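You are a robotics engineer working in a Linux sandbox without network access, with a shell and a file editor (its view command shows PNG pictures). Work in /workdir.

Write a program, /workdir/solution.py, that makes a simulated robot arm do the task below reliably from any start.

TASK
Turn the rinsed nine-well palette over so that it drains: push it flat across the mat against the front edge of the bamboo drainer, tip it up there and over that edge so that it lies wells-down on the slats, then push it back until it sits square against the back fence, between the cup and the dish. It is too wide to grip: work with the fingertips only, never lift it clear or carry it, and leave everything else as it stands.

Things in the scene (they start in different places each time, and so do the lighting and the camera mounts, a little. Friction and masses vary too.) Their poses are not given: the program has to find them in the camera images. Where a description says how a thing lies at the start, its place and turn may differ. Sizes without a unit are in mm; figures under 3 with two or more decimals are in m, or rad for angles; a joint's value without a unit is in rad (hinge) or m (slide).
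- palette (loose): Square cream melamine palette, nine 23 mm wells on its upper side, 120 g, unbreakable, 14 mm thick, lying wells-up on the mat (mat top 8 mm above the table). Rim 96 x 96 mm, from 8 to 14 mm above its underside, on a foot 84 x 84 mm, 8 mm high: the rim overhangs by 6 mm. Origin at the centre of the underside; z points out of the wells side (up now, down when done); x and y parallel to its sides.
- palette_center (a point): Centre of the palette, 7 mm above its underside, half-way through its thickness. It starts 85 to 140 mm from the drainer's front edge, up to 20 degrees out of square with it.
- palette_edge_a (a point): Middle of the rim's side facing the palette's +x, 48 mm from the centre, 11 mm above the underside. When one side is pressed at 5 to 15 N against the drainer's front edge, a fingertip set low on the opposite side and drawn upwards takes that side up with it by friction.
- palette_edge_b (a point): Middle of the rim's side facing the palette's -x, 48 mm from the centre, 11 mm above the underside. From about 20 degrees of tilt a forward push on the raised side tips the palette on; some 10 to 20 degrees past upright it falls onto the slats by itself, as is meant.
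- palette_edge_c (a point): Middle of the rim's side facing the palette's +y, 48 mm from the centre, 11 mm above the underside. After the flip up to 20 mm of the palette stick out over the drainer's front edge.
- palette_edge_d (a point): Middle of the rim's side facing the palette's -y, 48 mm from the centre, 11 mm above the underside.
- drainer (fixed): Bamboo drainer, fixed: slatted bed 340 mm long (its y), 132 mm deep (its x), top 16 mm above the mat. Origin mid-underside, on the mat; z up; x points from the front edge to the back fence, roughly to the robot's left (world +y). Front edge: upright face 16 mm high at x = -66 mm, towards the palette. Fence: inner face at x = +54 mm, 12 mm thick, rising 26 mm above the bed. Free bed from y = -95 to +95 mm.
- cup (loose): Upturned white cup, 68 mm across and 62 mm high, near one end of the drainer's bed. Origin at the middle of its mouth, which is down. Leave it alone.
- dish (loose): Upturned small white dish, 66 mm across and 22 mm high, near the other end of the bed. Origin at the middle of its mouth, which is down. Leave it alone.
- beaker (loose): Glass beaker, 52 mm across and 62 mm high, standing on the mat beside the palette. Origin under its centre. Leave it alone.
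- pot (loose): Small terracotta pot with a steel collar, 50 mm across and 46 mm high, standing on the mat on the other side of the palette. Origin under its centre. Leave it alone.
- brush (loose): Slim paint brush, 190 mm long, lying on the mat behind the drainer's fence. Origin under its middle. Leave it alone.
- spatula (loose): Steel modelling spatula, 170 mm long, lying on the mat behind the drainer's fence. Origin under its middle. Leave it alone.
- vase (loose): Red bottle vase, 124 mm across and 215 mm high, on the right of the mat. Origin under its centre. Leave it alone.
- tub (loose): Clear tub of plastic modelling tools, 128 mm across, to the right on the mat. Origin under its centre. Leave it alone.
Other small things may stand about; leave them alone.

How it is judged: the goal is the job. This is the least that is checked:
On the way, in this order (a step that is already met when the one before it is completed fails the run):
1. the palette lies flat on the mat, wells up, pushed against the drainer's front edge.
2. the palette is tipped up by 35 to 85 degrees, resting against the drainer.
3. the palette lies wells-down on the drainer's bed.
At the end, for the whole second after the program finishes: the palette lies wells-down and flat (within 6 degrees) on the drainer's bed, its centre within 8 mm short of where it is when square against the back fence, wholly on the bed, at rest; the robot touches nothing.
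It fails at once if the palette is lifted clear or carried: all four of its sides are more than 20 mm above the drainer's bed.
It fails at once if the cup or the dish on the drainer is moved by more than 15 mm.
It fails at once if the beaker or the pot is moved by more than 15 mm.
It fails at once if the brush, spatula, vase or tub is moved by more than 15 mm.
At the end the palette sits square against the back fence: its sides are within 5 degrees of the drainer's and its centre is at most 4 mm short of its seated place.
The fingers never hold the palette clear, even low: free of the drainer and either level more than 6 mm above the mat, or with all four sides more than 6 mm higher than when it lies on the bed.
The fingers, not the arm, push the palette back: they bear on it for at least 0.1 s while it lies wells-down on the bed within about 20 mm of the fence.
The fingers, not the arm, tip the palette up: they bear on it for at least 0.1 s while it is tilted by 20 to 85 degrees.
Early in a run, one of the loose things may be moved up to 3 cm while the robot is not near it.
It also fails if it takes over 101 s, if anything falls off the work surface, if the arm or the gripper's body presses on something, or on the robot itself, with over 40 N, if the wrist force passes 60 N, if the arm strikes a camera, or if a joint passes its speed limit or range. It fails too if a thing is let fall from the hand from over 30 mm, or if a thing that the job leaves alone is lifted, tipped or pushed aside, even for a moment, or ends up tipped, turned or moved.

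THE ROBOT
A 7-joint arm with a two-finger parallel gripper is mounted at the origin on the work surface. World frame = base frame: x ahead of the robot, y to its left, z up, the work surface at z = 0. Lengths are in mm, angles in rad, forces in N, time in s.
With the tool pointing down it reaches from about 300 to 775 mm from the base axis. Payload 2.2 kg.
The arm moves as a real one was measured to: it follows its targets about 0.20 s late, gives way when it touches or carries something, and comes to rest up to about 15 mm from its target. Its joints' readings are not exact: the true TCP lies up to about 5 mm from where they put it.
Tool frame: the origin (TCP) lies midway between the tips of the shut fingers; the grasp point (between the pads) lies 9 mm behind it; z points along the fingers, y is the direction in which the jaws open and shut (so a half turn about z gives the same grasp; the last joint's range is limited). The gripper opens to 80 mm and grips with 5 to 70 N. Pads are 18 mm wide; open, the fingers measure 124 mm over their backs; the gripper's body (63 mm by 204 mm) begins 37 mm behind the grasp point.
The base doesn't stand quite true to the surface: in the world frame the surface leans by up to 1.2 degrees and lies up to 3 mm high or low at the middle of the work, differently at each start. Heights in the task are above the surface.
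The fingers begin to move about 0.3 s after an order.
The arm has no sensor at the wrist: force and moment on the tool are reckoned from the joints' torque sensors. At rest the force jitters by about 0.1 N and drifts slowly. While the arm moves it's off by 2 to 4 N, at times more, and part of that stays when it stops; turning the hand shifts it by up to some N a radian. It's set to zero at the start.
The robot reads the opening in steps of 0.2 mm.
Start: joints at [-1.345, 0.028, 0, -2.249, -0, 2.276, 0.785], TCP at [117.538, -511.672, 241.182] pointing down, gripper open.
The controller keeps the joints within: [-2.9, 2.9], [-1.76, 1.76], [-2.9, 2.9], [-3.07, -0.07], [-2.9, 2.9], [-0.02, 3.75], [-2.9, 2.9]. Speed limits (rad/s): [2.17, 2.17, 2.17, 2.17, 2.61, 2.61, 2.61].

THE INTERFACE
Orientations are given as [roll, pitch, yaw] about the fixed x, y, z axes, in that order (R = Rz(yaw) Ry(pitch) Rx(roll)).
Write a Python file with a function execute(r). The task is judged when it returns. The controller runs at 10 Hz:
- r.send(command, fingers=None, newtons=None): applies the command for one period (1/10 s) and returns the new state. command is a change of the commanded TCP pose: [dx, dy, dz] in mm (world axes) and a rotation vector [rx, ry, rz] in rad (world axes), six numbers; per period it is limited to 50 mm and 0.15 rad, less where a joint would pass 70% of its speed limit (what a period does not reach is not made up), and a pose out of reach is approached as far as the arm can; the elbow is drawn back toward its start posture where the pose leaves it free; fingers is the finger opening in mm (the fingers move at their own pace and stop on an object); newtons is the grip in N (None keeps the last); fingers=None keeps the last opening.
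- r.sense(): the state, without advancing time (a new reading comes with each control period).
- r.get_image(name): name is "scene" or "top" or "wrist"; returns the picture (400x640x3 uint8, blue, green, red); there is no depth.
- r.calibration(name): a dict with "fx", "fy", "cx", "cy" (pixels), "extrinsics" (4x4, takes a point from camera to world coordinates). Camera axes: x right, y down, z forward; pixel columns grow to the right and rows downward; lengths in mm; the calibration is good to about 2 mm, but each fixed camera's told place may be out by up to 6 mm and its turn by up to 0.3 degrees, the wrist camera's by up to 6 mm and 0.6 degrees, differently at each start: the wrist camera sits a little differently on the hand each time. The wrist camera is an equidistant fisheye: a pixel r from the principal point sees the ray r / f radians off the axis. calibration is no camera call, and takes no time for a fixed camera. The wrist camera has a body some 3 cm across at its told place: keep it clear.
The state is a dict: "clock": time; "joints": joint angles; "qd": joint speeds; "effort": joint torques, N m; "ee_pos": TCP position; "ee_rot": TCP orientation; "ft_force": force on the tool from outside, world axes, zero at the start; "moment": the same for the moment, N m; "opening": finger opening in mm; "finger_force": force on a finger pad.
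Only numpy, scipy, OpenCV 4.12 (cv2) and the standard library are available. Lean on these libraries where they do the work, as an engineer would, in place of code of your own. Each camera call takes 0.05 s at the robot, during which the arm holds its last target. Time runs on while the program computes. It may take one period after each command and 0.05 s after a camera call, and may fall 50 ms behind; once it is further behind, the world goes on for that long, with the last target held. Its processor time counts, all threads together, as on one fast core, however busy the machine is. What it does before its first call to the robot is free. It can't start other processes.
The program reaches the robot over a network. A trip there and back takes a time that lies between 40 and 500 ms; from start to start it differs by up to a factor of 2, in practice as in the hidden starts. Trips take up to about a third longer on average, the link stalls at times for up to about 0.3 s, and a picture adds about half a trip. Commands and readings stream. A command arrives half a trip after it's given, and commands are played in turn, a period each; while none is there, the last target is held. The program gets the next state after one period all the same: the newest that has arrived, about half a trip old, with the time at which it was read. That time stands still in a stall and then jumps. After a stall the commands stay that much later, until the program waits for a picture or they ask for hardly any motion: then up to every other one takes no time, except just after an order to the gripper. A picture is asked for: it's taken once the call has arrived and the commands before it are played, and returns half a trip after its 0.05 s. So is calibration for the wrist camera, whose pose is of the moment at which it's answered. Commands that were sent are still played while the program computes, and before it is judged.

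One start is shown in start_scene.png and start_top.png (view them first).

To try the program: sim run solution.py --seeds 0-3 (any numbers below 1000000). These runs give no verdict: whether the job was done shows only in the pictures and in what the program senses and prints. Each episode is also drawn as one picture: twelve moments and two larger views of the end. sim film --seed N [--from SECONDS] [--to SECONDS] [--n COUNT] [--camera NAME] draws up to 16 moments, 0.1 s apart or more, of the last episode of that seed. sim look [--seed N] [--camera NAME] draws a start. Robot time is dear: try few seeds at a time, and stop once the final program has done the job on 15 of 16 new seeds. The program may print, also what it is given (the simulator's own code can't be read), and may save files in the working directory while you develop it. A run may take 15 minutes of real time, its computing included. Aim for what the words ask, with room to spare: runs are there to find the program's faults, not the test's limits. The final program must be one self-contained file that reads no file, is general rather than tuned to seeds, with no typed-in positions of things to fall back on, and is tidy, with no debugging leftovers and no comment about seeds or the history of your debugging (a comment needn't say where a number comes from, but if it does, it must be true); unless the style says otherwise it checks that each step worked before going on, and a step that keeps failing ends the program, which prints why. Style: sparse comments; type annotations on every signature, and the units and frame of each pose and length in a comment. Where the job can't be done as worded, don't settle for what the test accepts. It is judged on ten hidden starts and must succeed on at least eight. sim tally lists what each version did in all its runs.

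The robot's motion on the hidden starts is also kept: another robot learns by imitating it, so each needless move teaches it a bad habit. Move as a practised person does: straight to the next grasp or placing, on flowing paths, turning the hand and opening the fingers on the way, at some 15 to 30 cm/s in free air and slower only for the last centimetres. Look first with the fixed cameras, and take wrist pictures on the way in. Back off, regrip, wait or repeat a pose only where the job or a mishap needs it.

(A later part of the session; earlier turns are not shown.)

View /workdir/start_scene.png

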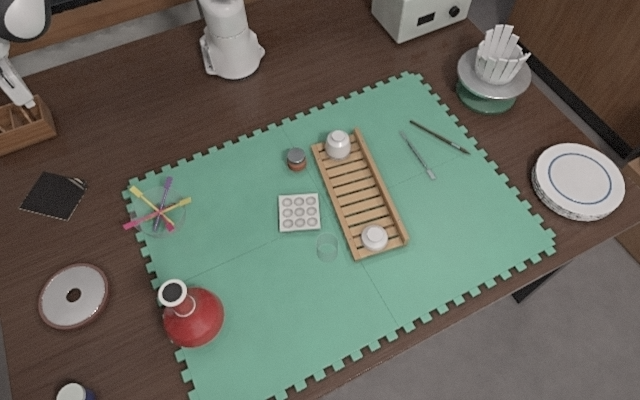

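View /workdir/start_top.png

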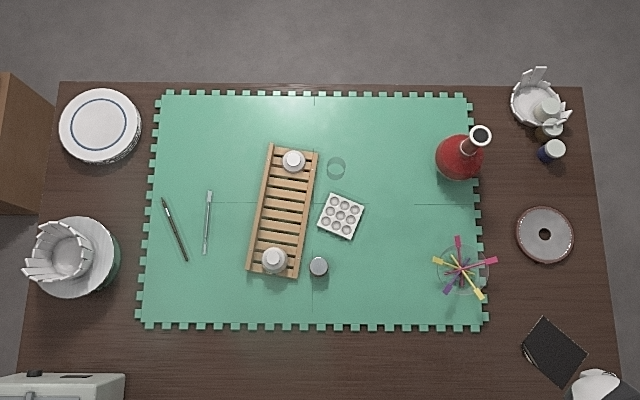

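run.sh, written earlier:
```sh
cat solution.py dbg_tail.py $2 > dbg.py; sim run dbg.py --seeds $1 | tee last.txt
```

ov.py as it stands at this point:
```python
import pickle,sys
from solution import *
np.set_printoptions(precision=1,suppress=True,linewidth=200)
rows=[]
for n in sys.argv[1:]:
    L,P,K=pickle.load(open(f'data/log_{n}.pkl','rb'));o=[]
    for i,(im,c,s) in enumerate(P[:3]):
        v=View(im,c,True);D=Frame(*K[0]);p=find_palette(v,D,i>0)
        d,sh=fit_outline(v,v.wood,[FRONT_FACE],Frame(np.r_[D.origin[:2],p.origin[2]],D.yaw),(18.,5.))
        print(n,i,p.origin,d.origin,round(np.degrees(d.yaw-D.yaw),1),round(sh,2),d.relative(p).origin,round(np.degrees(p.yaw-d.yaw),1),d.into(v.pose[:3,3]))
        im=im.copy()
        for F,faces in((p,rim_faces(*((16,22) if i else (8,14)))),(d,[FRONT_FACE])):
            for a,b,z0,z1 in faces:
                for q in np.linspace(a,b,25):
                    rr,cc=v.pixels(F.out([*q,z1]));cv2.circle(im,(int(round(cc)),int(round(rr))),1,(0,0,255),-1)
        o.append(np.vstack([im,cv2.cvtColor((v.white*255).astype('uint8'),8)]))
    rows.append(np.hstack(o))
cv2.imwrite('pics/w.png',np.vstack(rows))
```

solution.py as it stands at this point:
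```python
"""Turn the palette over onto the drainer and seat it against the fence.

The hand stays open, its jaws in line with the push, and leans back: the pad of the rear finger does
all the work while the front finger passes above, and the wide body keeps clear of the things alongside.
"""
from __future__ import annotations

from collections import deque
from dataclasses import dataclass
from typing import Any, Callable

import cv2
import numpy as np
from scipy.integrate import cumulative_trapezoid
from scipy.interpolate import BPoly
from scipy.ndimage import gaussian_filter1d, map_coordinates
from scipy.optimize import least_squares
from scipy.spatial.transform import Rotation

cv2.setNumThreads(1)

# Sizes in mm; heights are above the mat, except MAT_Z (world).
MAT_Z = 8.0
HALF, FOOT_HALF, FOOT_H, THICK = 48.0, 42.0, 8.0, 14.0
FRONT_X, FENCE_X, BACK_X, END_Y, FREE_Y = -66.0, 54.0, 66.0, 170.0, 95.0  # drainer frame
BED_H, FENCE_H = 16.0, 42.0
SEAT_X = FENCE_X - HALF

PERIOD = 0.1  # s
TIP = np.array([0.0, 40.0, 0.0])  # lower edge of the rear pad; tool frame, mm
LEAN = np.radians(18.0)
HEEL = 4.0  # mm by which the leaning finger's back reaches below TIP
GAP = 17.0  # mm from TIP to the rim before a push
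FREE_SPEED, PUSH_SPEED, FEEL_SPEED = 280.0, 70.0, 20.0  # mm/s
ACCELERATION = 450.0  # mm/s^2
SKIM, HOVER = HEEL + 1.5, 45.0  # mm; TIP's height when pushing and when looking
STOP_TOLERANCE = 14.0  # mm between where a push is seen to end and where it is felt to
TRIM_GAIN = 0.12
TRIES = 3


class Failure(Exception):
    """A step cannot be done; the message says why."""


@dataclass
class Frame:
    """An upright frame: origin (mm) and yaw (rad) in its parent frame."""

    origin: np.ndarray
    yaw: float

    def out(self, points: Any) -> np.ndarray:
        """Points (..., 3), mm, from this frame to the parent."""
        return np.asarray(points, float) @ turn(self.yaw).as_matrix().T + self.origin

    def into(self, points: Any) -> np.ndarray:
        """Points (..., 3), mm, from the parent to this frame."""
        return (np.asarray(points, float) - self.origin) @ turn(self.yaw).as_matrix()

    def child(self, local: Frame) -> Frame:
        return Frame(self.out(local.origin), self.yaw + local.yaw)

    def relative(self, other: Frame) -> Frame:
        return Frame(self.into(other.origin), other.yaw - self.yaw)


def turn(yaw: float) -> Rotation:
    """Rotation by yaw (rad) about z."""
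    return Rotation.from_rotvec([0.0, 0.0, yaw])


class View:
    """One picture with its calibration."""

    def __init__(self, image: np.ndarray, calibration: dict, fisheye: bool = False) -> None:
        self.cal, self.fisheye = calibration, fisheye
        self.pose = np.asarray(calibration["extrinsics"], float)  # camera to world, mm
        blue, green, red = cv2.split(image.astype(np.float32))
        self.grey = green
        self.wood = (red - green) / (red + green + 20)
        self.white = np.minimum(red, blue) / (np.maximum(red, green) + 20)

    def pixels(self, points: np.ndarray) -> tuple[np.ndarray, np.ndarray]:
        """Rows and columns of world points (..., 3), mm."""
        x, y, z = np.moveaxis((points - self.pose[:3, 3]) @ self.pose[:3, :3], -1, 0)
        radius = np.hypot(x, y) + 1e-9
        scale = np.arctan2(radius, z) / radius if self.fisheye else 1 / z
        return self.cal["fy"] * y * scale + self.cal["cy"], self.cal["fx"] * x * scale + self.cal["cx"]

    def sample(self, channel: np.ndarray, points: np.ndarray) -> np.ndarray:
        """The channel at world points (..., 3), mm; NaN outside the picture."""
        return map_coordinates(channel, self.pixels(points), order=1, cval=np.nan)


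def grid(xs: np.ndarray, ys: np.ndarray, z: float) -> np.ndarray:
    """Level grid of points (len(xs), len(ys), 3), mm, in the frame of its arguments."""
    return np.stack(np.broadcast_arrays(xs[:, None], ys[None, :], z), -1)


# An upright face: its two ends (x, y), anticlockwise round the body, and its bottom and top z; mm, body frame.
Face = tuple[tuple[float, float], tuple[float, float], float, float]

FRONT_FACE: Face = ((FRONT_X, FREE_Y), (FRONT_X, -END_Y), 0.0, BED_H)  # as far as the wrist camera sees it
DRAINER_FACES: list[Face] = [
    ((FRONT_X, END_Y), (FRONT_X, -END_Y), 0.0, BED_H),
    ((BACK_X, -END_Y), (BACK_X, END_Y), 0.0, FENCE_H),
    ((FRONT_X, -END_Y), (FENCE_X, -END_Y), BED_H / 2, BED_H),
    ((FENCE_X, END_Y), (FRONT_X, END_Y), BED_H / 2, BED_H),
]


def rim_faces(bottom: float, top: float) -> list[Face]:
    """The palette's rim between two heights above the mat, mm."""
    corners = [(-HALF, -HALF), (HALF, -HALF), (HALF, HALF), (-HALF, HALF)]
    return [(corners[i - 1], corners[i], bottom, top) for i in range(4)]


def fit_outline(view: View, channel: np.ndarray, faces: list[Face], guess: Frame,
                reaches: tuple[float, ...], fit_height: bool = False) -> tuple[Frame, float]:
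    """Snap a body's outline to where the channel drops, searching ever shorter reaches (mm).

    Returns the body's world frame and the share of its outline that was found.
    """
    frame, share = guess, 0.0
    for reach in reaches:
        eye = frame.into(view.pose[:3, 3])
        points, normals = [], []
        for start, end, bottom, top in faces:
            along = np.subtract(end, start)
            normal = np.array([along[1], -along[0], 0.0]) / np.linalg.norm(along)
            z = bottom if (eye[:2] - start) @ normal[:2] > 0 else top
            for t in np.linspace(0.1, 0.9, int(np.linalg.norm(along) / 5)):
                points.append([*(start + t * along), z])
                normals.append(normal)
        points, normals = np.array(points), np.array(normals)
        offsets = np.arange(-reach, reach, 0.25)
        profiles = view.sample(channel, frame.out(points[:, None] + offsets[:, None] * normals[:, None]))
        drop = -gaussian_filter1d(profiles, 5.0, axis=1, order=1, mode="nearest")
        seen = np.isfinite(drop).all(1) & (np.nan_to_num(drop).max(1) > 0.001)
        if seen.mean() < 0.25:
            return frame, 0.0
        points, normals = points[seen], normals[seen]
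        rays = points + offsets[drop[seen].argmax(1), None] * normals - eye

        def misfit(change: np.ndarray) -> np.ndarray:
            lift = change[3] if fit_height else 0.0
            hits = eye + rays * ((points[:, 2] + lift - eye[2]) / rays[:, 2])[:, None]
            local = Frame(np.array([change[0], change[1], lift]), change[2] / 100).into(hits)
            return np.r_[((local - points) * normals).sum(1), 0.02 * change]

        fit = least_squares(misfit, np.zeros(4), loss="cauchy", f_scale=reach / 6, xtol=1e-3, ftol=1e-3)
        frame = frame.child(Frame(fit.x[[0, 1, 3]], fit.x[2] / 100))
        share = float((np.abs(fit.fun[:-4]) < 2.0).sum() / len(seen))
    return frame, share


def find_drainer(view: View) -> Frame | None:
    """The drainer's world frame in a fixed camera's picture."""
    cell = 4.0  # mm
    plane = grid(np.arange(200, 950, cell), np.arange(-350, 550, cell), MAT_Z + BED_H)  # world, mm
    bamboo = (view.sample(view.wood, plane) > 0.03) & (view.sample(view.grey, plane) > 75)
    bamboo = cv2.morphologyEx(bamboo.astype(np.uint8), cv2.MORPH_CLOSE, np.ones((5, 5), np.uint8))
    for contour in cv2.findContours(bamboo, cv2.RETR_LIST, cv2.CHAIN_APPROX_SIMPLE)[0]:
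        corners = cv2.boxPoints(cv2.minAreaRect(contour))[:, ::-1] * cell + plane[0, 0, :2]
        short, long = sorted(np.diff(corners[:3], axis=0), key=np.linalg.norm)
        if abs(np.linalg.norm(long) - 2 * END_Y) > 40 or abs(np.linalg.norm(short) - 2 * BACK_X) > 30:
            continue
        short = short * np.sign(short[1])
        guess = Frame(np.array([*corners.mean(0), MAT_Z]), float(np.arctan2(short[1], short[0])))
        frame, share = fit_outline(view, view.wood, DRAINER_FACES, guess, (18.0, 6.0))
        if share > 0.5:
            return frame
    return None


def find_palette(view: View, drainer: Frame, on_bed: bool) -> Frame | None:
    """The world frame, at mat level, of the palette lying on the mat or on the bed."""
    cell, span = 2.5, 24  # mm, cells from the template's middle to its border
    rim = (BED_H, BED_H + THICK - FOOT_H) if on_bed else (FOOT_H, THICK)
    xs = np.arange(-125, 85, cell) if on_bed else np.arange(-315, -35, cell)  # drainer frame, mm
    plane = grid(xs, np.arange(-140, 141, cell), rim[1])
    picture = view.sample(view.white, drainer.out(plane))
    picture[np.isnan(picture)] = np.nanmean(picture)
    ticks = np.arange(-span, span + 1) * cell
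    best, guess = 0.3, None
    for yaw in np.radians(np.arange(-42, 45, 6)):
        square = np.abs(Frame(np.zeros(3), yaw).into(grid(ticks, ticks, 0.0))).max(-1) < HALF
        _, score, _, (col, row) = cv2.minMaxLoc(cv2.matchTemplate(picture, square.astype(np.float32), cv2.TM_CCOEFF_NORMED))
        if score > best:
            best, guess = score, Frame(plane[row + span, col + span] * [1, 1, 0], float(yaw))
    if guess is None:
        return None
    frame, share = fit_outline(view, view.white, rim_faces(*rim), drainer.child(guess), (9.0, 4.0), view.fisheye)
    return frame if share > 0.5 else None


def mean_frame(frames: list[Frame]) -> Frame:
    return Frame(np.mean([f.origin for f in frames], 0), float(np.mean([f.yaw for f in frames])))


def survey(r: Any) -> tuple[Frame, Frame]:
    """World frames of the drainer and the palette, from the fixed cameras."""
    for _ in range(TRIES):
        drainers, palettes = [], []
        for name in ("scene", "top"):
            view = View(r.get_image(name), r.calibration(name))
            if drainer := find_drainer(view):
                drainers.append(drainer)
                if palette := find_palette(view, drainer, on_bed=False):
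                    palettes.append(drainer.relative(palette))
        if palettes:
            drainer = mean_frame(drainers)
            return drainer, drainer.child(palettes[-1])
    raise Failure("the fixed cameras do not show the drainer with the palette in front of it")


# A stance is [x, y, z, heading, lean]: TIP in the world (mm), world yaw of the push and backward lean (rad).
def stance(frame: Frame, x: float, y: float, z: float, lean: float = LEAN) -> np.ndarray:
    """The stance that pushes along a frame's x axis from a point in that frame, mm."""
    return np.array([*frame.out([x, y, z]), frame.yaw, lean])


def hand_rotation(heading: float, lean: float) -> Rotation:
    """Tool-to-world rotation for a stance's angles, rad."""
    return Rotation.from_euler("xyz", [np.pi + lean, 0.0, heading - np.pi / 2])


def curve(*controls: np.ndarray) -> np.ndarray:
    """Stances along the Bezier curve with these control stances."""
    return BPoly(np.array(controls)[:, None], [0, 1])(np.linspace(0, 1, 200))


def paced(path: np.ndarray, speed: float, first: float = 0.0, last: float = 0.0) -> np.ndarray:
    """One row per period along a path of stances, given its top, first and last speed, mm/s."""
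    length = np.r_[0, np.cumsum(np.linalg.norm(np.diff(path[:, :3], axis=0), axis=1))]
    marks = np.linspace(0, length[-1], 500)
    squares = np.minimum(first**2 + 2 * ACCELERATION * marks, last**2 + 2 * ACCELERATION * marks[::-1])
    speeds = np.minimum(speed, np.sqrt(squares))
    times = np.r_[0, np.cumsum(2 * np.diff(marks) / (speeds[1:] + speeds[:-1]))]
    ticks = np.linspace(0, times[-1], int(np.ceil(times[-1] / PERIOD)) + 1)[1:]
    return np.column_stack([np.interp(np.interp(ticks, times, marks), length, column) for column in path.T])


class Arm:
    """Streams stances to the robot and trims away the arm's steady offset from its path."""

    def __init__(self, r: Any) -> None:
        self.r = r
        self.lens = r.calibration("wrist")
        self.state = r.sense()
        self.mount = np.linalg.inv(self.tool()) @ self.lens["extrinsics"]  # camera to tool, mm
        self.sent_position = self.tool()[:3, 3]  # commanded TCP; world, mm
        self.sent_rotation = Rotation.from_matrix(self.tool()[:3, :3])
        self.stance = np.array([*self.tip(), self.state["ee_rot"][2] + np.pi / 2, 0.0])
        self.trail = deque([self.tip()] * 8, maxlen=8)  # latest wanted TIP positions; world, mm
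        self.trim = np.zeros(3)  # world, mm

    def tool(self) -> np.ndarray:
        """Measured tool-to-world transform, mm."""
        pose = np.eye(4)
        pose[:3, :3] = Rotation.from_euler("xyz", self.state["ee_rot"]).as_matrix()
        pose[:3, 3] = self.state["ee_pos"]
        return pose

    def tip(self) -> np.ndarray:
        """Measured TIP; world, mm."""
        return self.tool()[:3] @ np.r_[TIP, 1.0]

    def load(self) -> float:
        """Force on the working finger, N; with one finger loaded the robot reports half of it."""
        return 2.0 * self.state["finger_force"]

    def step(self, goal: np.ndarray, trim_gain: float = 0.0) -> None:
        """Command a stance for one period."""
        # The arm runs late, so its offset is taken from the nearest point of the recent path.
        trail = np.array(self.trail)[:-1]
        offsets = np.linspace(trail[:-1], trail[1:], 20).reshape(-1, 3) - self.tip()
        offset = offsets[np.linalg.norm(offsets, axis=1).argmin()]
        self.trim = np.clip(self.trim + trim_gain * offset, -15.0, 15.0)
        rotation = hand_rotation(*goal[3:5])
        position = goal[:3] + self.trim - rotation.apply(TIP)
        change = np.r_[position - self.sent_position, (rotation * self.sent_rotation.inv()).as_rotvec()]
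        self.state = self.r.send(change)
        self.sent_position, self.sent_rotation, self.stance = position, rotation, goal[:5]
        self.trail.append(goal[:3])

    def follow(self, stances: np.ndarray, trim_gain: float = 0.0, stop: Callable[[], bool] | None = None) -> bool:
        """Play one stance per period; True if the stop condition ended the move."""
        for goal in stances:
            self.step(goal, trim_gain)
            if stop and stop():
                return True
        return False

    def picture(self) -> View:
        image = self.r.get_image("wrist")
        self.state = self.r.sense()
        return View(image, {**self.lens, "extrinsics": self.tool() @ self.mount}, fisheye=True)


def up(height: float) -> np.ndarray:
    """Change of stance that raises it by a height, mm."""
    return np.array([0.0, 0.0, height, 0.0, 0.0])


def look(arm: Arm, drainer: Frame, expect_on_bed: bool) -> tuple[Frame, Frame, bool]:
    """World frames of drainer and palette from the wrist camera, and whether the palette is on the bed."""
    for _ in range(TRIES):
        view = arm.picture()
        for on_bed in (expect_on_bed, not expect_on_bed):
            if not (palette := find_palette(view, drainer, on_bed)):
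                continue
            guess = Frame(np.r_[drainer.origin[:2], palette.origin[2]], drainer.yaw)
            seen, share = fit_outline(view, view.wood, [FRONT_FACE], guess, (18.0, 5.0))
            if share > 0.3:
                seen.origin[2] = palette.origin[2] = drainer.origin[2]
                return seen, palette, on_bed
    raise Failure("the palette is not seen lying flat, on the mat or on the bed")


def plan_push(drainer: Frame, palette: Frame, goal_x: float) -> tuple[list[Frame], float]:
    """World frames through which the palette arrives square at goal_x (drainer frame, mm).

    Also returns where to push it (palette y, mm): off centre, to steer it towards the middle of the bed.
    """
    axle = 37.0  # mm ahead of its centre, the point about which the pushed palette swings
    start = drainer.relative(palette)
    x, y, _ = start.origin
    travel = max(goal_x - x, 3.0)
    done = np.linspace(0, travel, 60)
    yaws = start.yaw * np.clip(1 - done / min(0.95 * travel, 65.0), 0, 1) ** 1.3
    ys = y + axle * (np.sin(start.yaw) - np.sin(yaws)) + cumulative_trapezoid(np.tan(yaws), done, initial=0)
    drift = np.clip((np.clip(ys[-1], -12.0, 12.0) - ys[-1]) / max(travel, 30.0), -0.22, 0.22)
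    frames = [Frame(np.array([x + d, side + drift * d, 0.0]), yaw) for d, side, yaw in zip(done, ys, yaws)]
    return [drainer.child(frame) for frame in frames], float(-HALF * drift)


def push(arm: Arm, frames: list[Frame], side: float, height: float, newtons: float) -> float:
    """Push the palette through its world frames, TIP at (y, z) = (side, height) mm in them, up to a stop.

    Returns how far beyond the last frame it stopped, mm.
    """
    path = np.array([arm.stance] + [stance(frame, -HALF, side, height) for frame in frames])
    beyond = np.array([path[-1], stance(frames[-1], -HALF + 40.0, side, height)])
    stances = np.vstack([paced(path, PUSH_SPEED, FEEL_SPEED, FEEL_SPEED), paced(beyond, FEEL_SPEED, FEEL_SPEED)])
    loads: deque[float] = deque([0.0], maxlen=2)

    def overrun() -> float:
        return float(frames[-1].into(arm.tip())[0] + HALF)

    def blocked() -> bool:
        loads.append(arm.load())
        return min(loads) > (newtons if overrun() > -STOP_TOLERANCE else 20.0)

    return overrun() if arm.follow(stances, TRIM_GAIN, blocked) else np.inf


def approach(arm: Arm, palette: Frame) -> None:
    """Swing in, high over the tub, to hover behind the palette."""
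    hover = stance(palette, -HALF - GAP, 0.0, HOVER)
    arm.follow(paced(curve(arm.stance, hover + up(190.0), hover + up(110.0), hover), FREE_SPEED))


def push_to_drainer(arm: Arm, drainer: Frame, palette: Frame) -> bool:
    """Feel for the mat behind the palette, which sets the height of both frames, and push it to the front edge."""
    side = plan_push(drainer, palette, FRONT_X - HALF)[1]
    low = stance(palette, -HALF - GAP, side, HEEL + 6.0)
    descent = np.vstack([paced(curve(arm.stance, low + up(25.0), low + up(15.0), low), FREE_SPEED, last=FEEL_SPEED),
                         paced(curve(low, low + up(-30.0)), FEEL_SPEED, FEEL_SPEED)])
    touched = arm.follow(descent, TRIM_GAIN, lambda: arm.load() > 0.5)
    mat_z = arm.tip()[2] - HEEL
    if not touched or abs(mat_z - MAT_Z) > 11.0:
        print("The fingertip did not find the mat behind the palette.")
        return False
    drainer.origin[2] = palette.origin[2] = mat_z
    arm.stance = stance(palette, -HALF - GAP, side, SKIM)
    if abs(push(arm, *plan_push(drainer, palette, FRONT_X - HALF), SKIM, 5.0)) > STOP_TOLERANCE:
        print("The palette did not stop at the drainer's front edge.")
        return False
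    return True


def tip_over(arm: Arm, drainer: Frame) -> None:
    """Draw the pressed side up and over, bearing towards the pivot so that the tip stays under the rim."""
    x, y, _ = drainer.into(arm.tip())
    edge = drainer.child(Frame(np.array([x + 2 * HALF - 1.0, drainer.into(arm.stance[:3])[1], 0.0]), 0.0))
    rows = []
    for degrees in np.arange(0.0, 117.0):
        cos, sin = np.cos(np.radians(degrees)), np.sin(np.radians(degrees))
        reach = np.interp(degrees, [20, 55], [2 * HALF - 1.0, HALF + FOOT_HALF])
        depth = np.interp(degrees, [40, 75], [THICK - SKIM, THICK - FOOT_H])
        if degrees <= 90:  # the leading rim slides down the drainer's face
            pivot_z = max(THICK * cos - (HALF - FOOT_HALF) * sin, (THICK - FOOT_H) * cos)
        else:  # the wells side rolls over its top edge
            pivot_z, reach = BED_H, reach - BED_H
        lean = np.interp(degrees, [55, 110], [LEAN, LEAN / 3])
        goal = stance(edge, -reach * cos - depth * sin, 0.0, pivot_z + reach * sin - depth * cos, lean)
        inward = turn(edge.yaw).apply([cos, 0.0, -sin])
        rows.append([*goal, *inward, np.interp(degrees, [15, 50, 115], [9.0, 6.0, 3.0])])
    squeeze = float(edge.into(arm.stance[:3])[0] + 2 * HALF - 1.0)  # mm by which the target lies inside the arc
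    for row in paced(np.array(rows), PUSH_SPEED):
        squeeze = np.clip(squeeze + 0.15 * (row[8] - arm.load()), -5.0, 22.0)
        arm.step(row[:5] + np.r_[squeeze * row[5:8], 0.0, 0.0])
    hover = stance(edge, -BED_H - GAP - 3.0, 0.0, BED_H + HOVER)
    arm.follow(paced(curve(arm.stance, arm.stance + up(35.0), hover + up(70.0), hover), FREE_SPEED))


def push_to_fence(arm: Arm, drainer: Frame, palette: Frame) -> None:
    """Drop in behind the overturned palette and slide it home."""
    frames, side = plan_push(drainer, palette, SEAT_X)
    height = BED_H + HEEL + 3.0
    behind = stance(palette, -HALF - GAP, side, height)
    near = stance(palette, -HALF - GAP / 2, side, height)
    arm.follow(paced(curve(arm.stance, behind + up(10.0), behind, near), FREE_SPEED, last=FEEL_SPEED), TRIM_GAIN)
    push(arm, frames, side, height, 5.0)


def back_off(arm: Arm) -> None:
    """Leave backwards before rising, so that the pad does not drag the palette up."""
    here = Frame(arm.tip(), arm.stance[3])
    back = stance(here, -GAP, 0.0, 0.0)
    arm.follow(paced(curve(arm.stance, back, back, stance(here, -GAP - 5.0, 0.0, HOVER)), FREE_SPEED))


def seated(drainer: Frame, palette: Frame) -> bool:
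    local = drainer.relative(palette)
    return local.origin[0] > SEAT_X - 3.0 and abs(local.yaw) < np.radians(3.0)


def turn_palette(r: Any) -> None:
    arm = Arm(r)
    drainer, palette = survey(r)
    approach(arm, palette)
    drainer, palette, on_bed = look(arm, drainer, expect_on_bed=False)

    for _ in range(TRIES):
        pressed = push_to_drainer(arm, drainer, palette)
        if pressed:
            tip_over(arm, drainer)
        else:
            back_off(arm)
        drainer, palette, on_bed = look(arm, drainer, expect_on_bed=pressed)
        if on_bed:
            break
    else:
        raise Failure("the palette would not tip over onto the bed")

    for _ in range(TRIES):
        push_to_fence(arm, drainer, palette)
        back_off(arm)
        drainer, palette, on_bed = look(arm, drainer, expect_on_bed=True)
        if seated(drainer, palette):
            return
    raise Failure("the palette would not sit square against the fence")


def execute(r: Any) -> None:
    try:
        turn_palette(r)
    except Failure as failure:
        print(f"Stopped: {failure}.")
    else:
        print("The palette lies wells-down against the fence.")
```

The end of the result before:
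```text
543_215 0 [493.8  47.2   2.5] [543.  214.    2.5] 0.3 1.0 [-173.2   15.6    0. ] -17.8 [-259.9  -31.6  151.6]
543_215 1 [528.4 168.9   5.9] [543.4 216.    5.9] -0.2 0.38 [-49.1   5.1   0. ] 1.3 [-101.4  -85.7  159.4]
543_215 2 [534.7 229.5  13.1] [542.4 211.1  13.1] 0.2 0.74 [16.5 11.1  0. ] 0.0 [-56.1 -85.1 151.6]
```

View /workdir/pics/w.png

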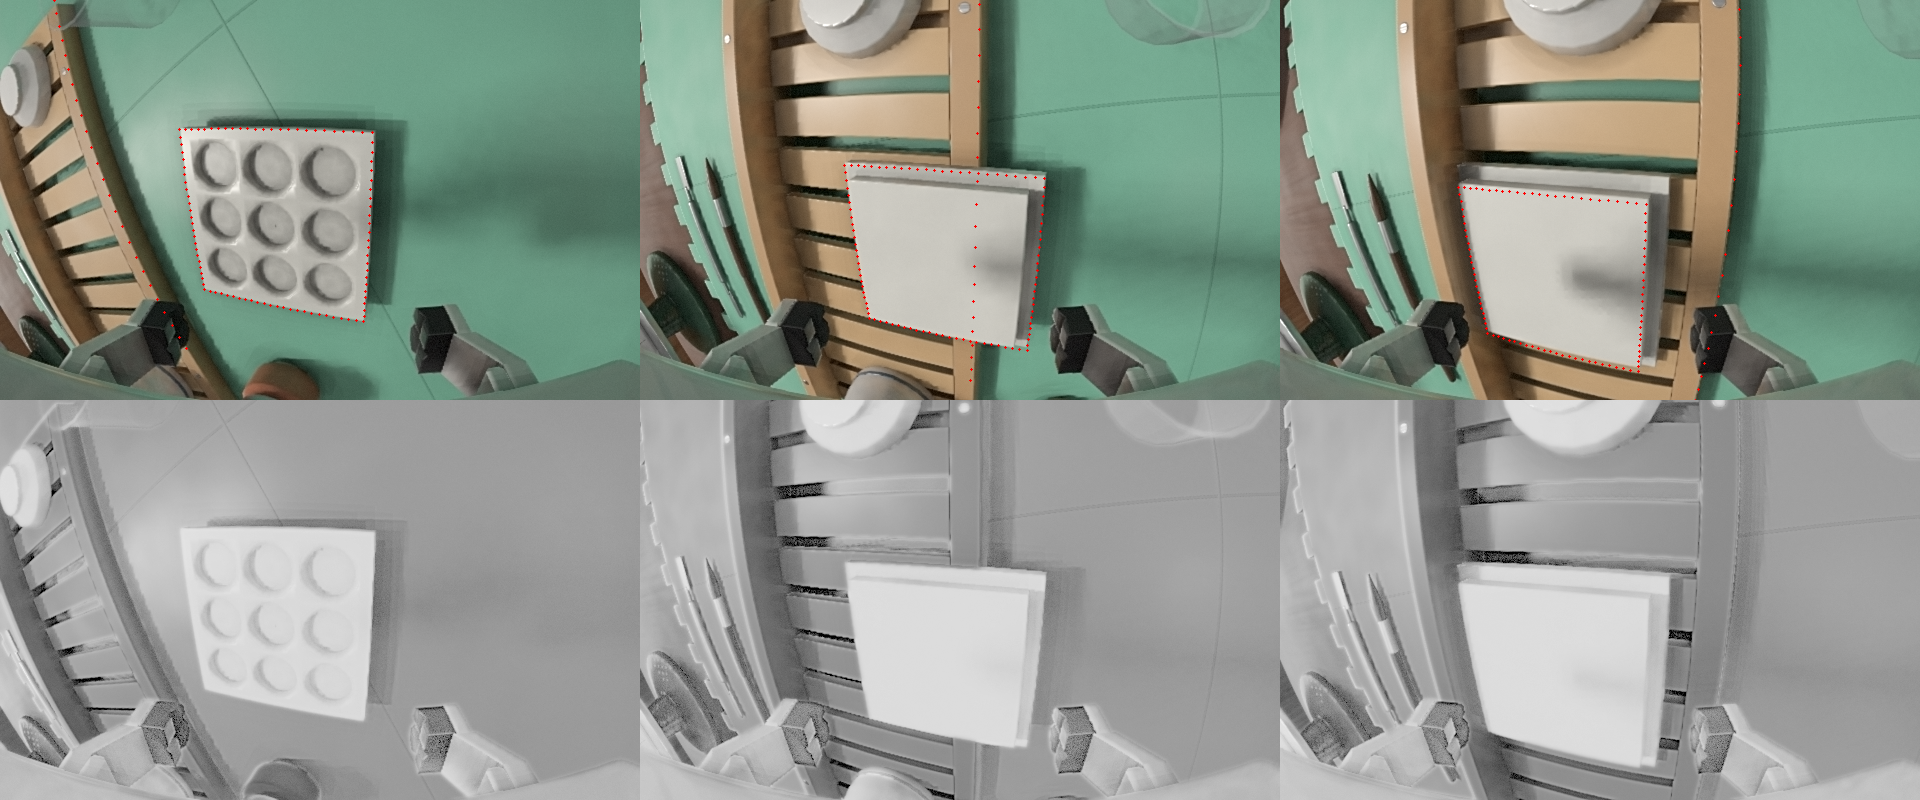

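```bash
cd /workdir; python3 - <<'E'
s=open('solution.py').read()
def rep(a,b):
    global s
    assert a in s,a
    s=s.replace(a,b)
a=s.index("# An upright face");b=s.index("def fit_outline")
s=s[:a]+'''# One side of a body: its two ends (x, y), anticlockwise, and its edges as (inset, z); mm, body frame.
Face = tuple[tuple[float, float], tuple[float, float], list[tuple[float, float]]]

FRONT_FACE: Face = ((FRONT_X, END_Y), (FRONT_X, -END_Y), [(0.0, 0.0), (0.0, BED_H)])
DRAINER_FACES: list[Face] = [
    FRONT_FACE,
    ((BACK_X, -END_Y), (BACK_X, END_Y), [(0.0, 0.0), (0.0, FENCE_H)]),
    ((FRONT_X, -END_Y), (FENCE_X, -END_Y), [(0.0, BED_H / 2), (0.0, BED_H)]),
    ((FENCE_X, END_Y), (FRONT_X, END_Y), [(0.0, BED_H / 2), (0.0, BED_H)]),
]


def palette_faces(on_bed: bool) -> list[Face]:
    """The palette's sides when it lies wells-down on the bed, or wells-up on the mat."""
    corners = [(-HALF, -HALF), (HALF, -HALF), (HALF, HALF), (-HALF, HALF)]
    if on_bed:
        edges = [(0.0, BED_H), (0.0, BED_H + THICK - FOOT_H), (HALF - FOOT_HALF, BED_H + THICK)]
    else:
        edges = [(0.0, FOOT_H), (0.0, THICK)]
    return [(corners[i - 1], corners[i], edges) for i in range(4)]


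'''+s[b:]
rep("for start, end, bottom, top in faces:","for start, end, edges in faces:")
rep('''            z = bottom if (eye[:2] - start) @ normal[:2] > 0 else top
''','''            outside = (eye[:2] - start) @ normal[:2]
            inset, z = min(edges, key=lambda edge: (outside + edge[0]) / (eye[2] - edge[1]))  # outermost as seen
''')
rep("points.append([*(start + t * along), z])","points.append(np.r_[start + t * along, z] - inset * normal)")
rep("    rim = (BED_H, BED_H + THICK - FOOT_H) if on_bed else (FOOT_H, THICK)\n","")
rep("cell), rim[1])","cell), BED_H + THICK / 2 if on_bed else THICK)")
rep("rim_faces(*rim), drainer.child(guess), (9.0, 4.0), view.fisheye)","palette_faces(on_bed), drainer.child(guess), (15.0, 6.0, 4.0),\n                               fit_height=view.fisheye)")
rep("np.minimum(red, blue) / (np.maximum(red, green) + 20)","np.minimum(red, blue) / (np.maximum(red, green) + 8)")
rep('''        image = self.r.get_image("wrist")
        self.state = self.r.sense()
        return View(image, {**self.lens, "extrinsics": self.tool() @ self.mount}, fisheye=True)
''','''        before = self.state
        image = self.r.get_image("wrist")
        self.state = self.r.sense()
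        pose = self.tool()
        # The picture is a little older than the reading that follows it.
        back = PICTURE_AGE / max(self.state["clock"] - before["clock"], PICTURE_AGE)
        pose[:3, 3] += back * (before["ee_pos"] - pose[:3, 3])
        return View(image, {**self.lens, "extrinsics": pose @ self.mount}, fisheye=True)
''')
rep("PERIOD = 0.1  # s","PERIOD, PICTURE_AGE = 0.1, 0.08  # s")
rep('''        inward = turn(edge.yaw).apply([cos, 0.0, -sin])
''','''        easing = np.interp(degrees, [0, 25, 60], [1.0, 0.7, 0.45])  # the arm is stiffer downwards than sideways
        inward = easing * turn(edge.yaw).apply([cos, 0.0, -sin])
''')
rep("0.15 * (row[8]","0.2 * (row[8]")
rep("[9.0, 6.0, 3.0]","[9.0, 7.0, 4.0]")
rep("return local.origin[0] > SEAT_X - 3.0","return abs(local.origin[0] - SEAT_X) < 3.0")
open('solution.py','w').write(s)
s=open('ov.py').read()
rep("rim_faces(*((16,22) if i else (8,14)))","palette_faces(i>0)");rep("for a,b,z0,z1 in faces:","for a,b,e in faces:\n                z1=e[1][1]")
rep("np.vstack([im,cv2.cvtColor((v.white*255).astype('uint8'),8)])","im")
open('ov.py','w').write(s)
E
python3 ov.py 543_215; bash run.sh 0,1,3,6 || true
```

```text
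543_215 0 [493.8  47.1   2.7] [542.9 213.7   2.7] 0.4 0.99 [-173.    15.7    0. ] -17.8 [-259.6  -31.4  151.4]
543_215 1 [529.3 169.    5.2] [543.3 215.7   5.2] 0.1 0.51 [-48.6   4.5   0. ] 1.0 [-101.6  -85.1  160.1]
543_215 2 [546.9 217.4  21.5] [542.5 211.7  21.5] 0.3 0.59 [ 6.4 -3.2  0. ] 0.5 [-56.7 -85.  143.2]
seed 0: ran (16.67 s)
  peaks (forces smoothed over 0.04 s; joint_speed as a share of its limit): {'wrist_N': 16.05, 'joint_speed': 0.57}
  printed:
    survey D [542.8 134.4   8. ] 76.0 rel [-160.9   20.1] 9.0
    look t=4.2 n=1 D [542.  131.3   8. ] 76.3 rel [-161.8   18. ] 9.8 False
    look t=12.0 n=2 D [544.  139.7  11.3] 76.6 rel [-48.4  20.8] 0.5 True
    look t=15.3 n=3 D [542.4 133.1  11.3] 77.0 rel [ 6.4 10.2] 0.3 True
    The palette lies wells-down against the fence.
    log 543_134
seed 1: ran (18.27 s)
  peaks (forces smoothed over 0.04 s; joint_speed as a share of its limit): {'wrist_N': 10.39, 'joint_speed': 0.33}
  printed:
    survey D [614.3 248.9   8. ] 102.4 rel [-187.    -4.3] -3.5
    look t=5.0 n=1 D [614.5 247.6   8. ] 102.2 rel [-187.6   -7.6] -2.8 False
    look t=13.2 n=2 D [611.3 261.3   9.9] 103.4 rel [-51.8  -1.4] 0.8 True
    look t=16.9 n=3 D [613.8 250.8   9.9] 103.6 rel [ 6.4 -8.5] 0.0 True
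    The palette lies wells-down against the fence.
    log 614_249
seed 3: ran (25.02 s)
  peaks (forces smoothed over 0.04 s; joint_speed as a share of its limit): {'wrist_N': 11.84, 'joint_speed': 0.31}
  printed:
    survey D [624.  146.5   8. ] 92.5 rel [-198.5   -6.6] -13.3
    look t=4.6 n=1 D [623.8 149.9   8. ] 94.7 rel [-201.8    0.3] -15.3 False
    look t=12.9 n=2 D [623.2 160.9   9.4] 92.9 rel [-49.6  -2.9] 1.2 True
    look t=16.3 n=3 D [623.6 151.5   9.4] 92.5 rel [ 3.9 -1.7] 4.3 True
    look t=19.9 n=4 D [623.6 151.2   9.4] 92.6 rel [ 3.7 -2.2] 4.2 True
    look t=23.6 n=5 D [623.6 151.2   9.4] 92.6 rel [ 4.1 -1.8] 3.9 True
    Stopped: the palette would not sit square against the fence.
    log 624_147
seed 6: ran (16.84 s)
  peaks (forces smoothed over 0.04 s; joint_speed as a share of its limit): {'wrist_N': 15.05, 'joint_speed': 0.48}
  printed:
    survey D [524.1 214.5   8. ] 86.4 rel [-151.5    5.4] -6.3
    look t=4.2 n=1 D [523.9 211.7   8. ] 85.9 rel [-152.2   -0.8] -5.9 False
    look t=11.6 n=2 D [524.4 221.3  13.5] 86.7 rel [-49.9  -0. ] 0.5 True
    look t=15.5 n=3 D [524.  212.7  13.5] 87.1 rel [4.8 2.3] 1.8 True
    The palette lies wells-down against the fence.
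    log 524_215
seed 0 drawn, picture: /workdir/pics/film_16_0.png
seed 1 drawn, picture: /workdir/pics/film_16_1.png
seed 3 drawn, picture: /workdir/pics/film_16_3.png
seed 6 drawn, picture: /workdir/pics/film_16_6.png
4 run
```

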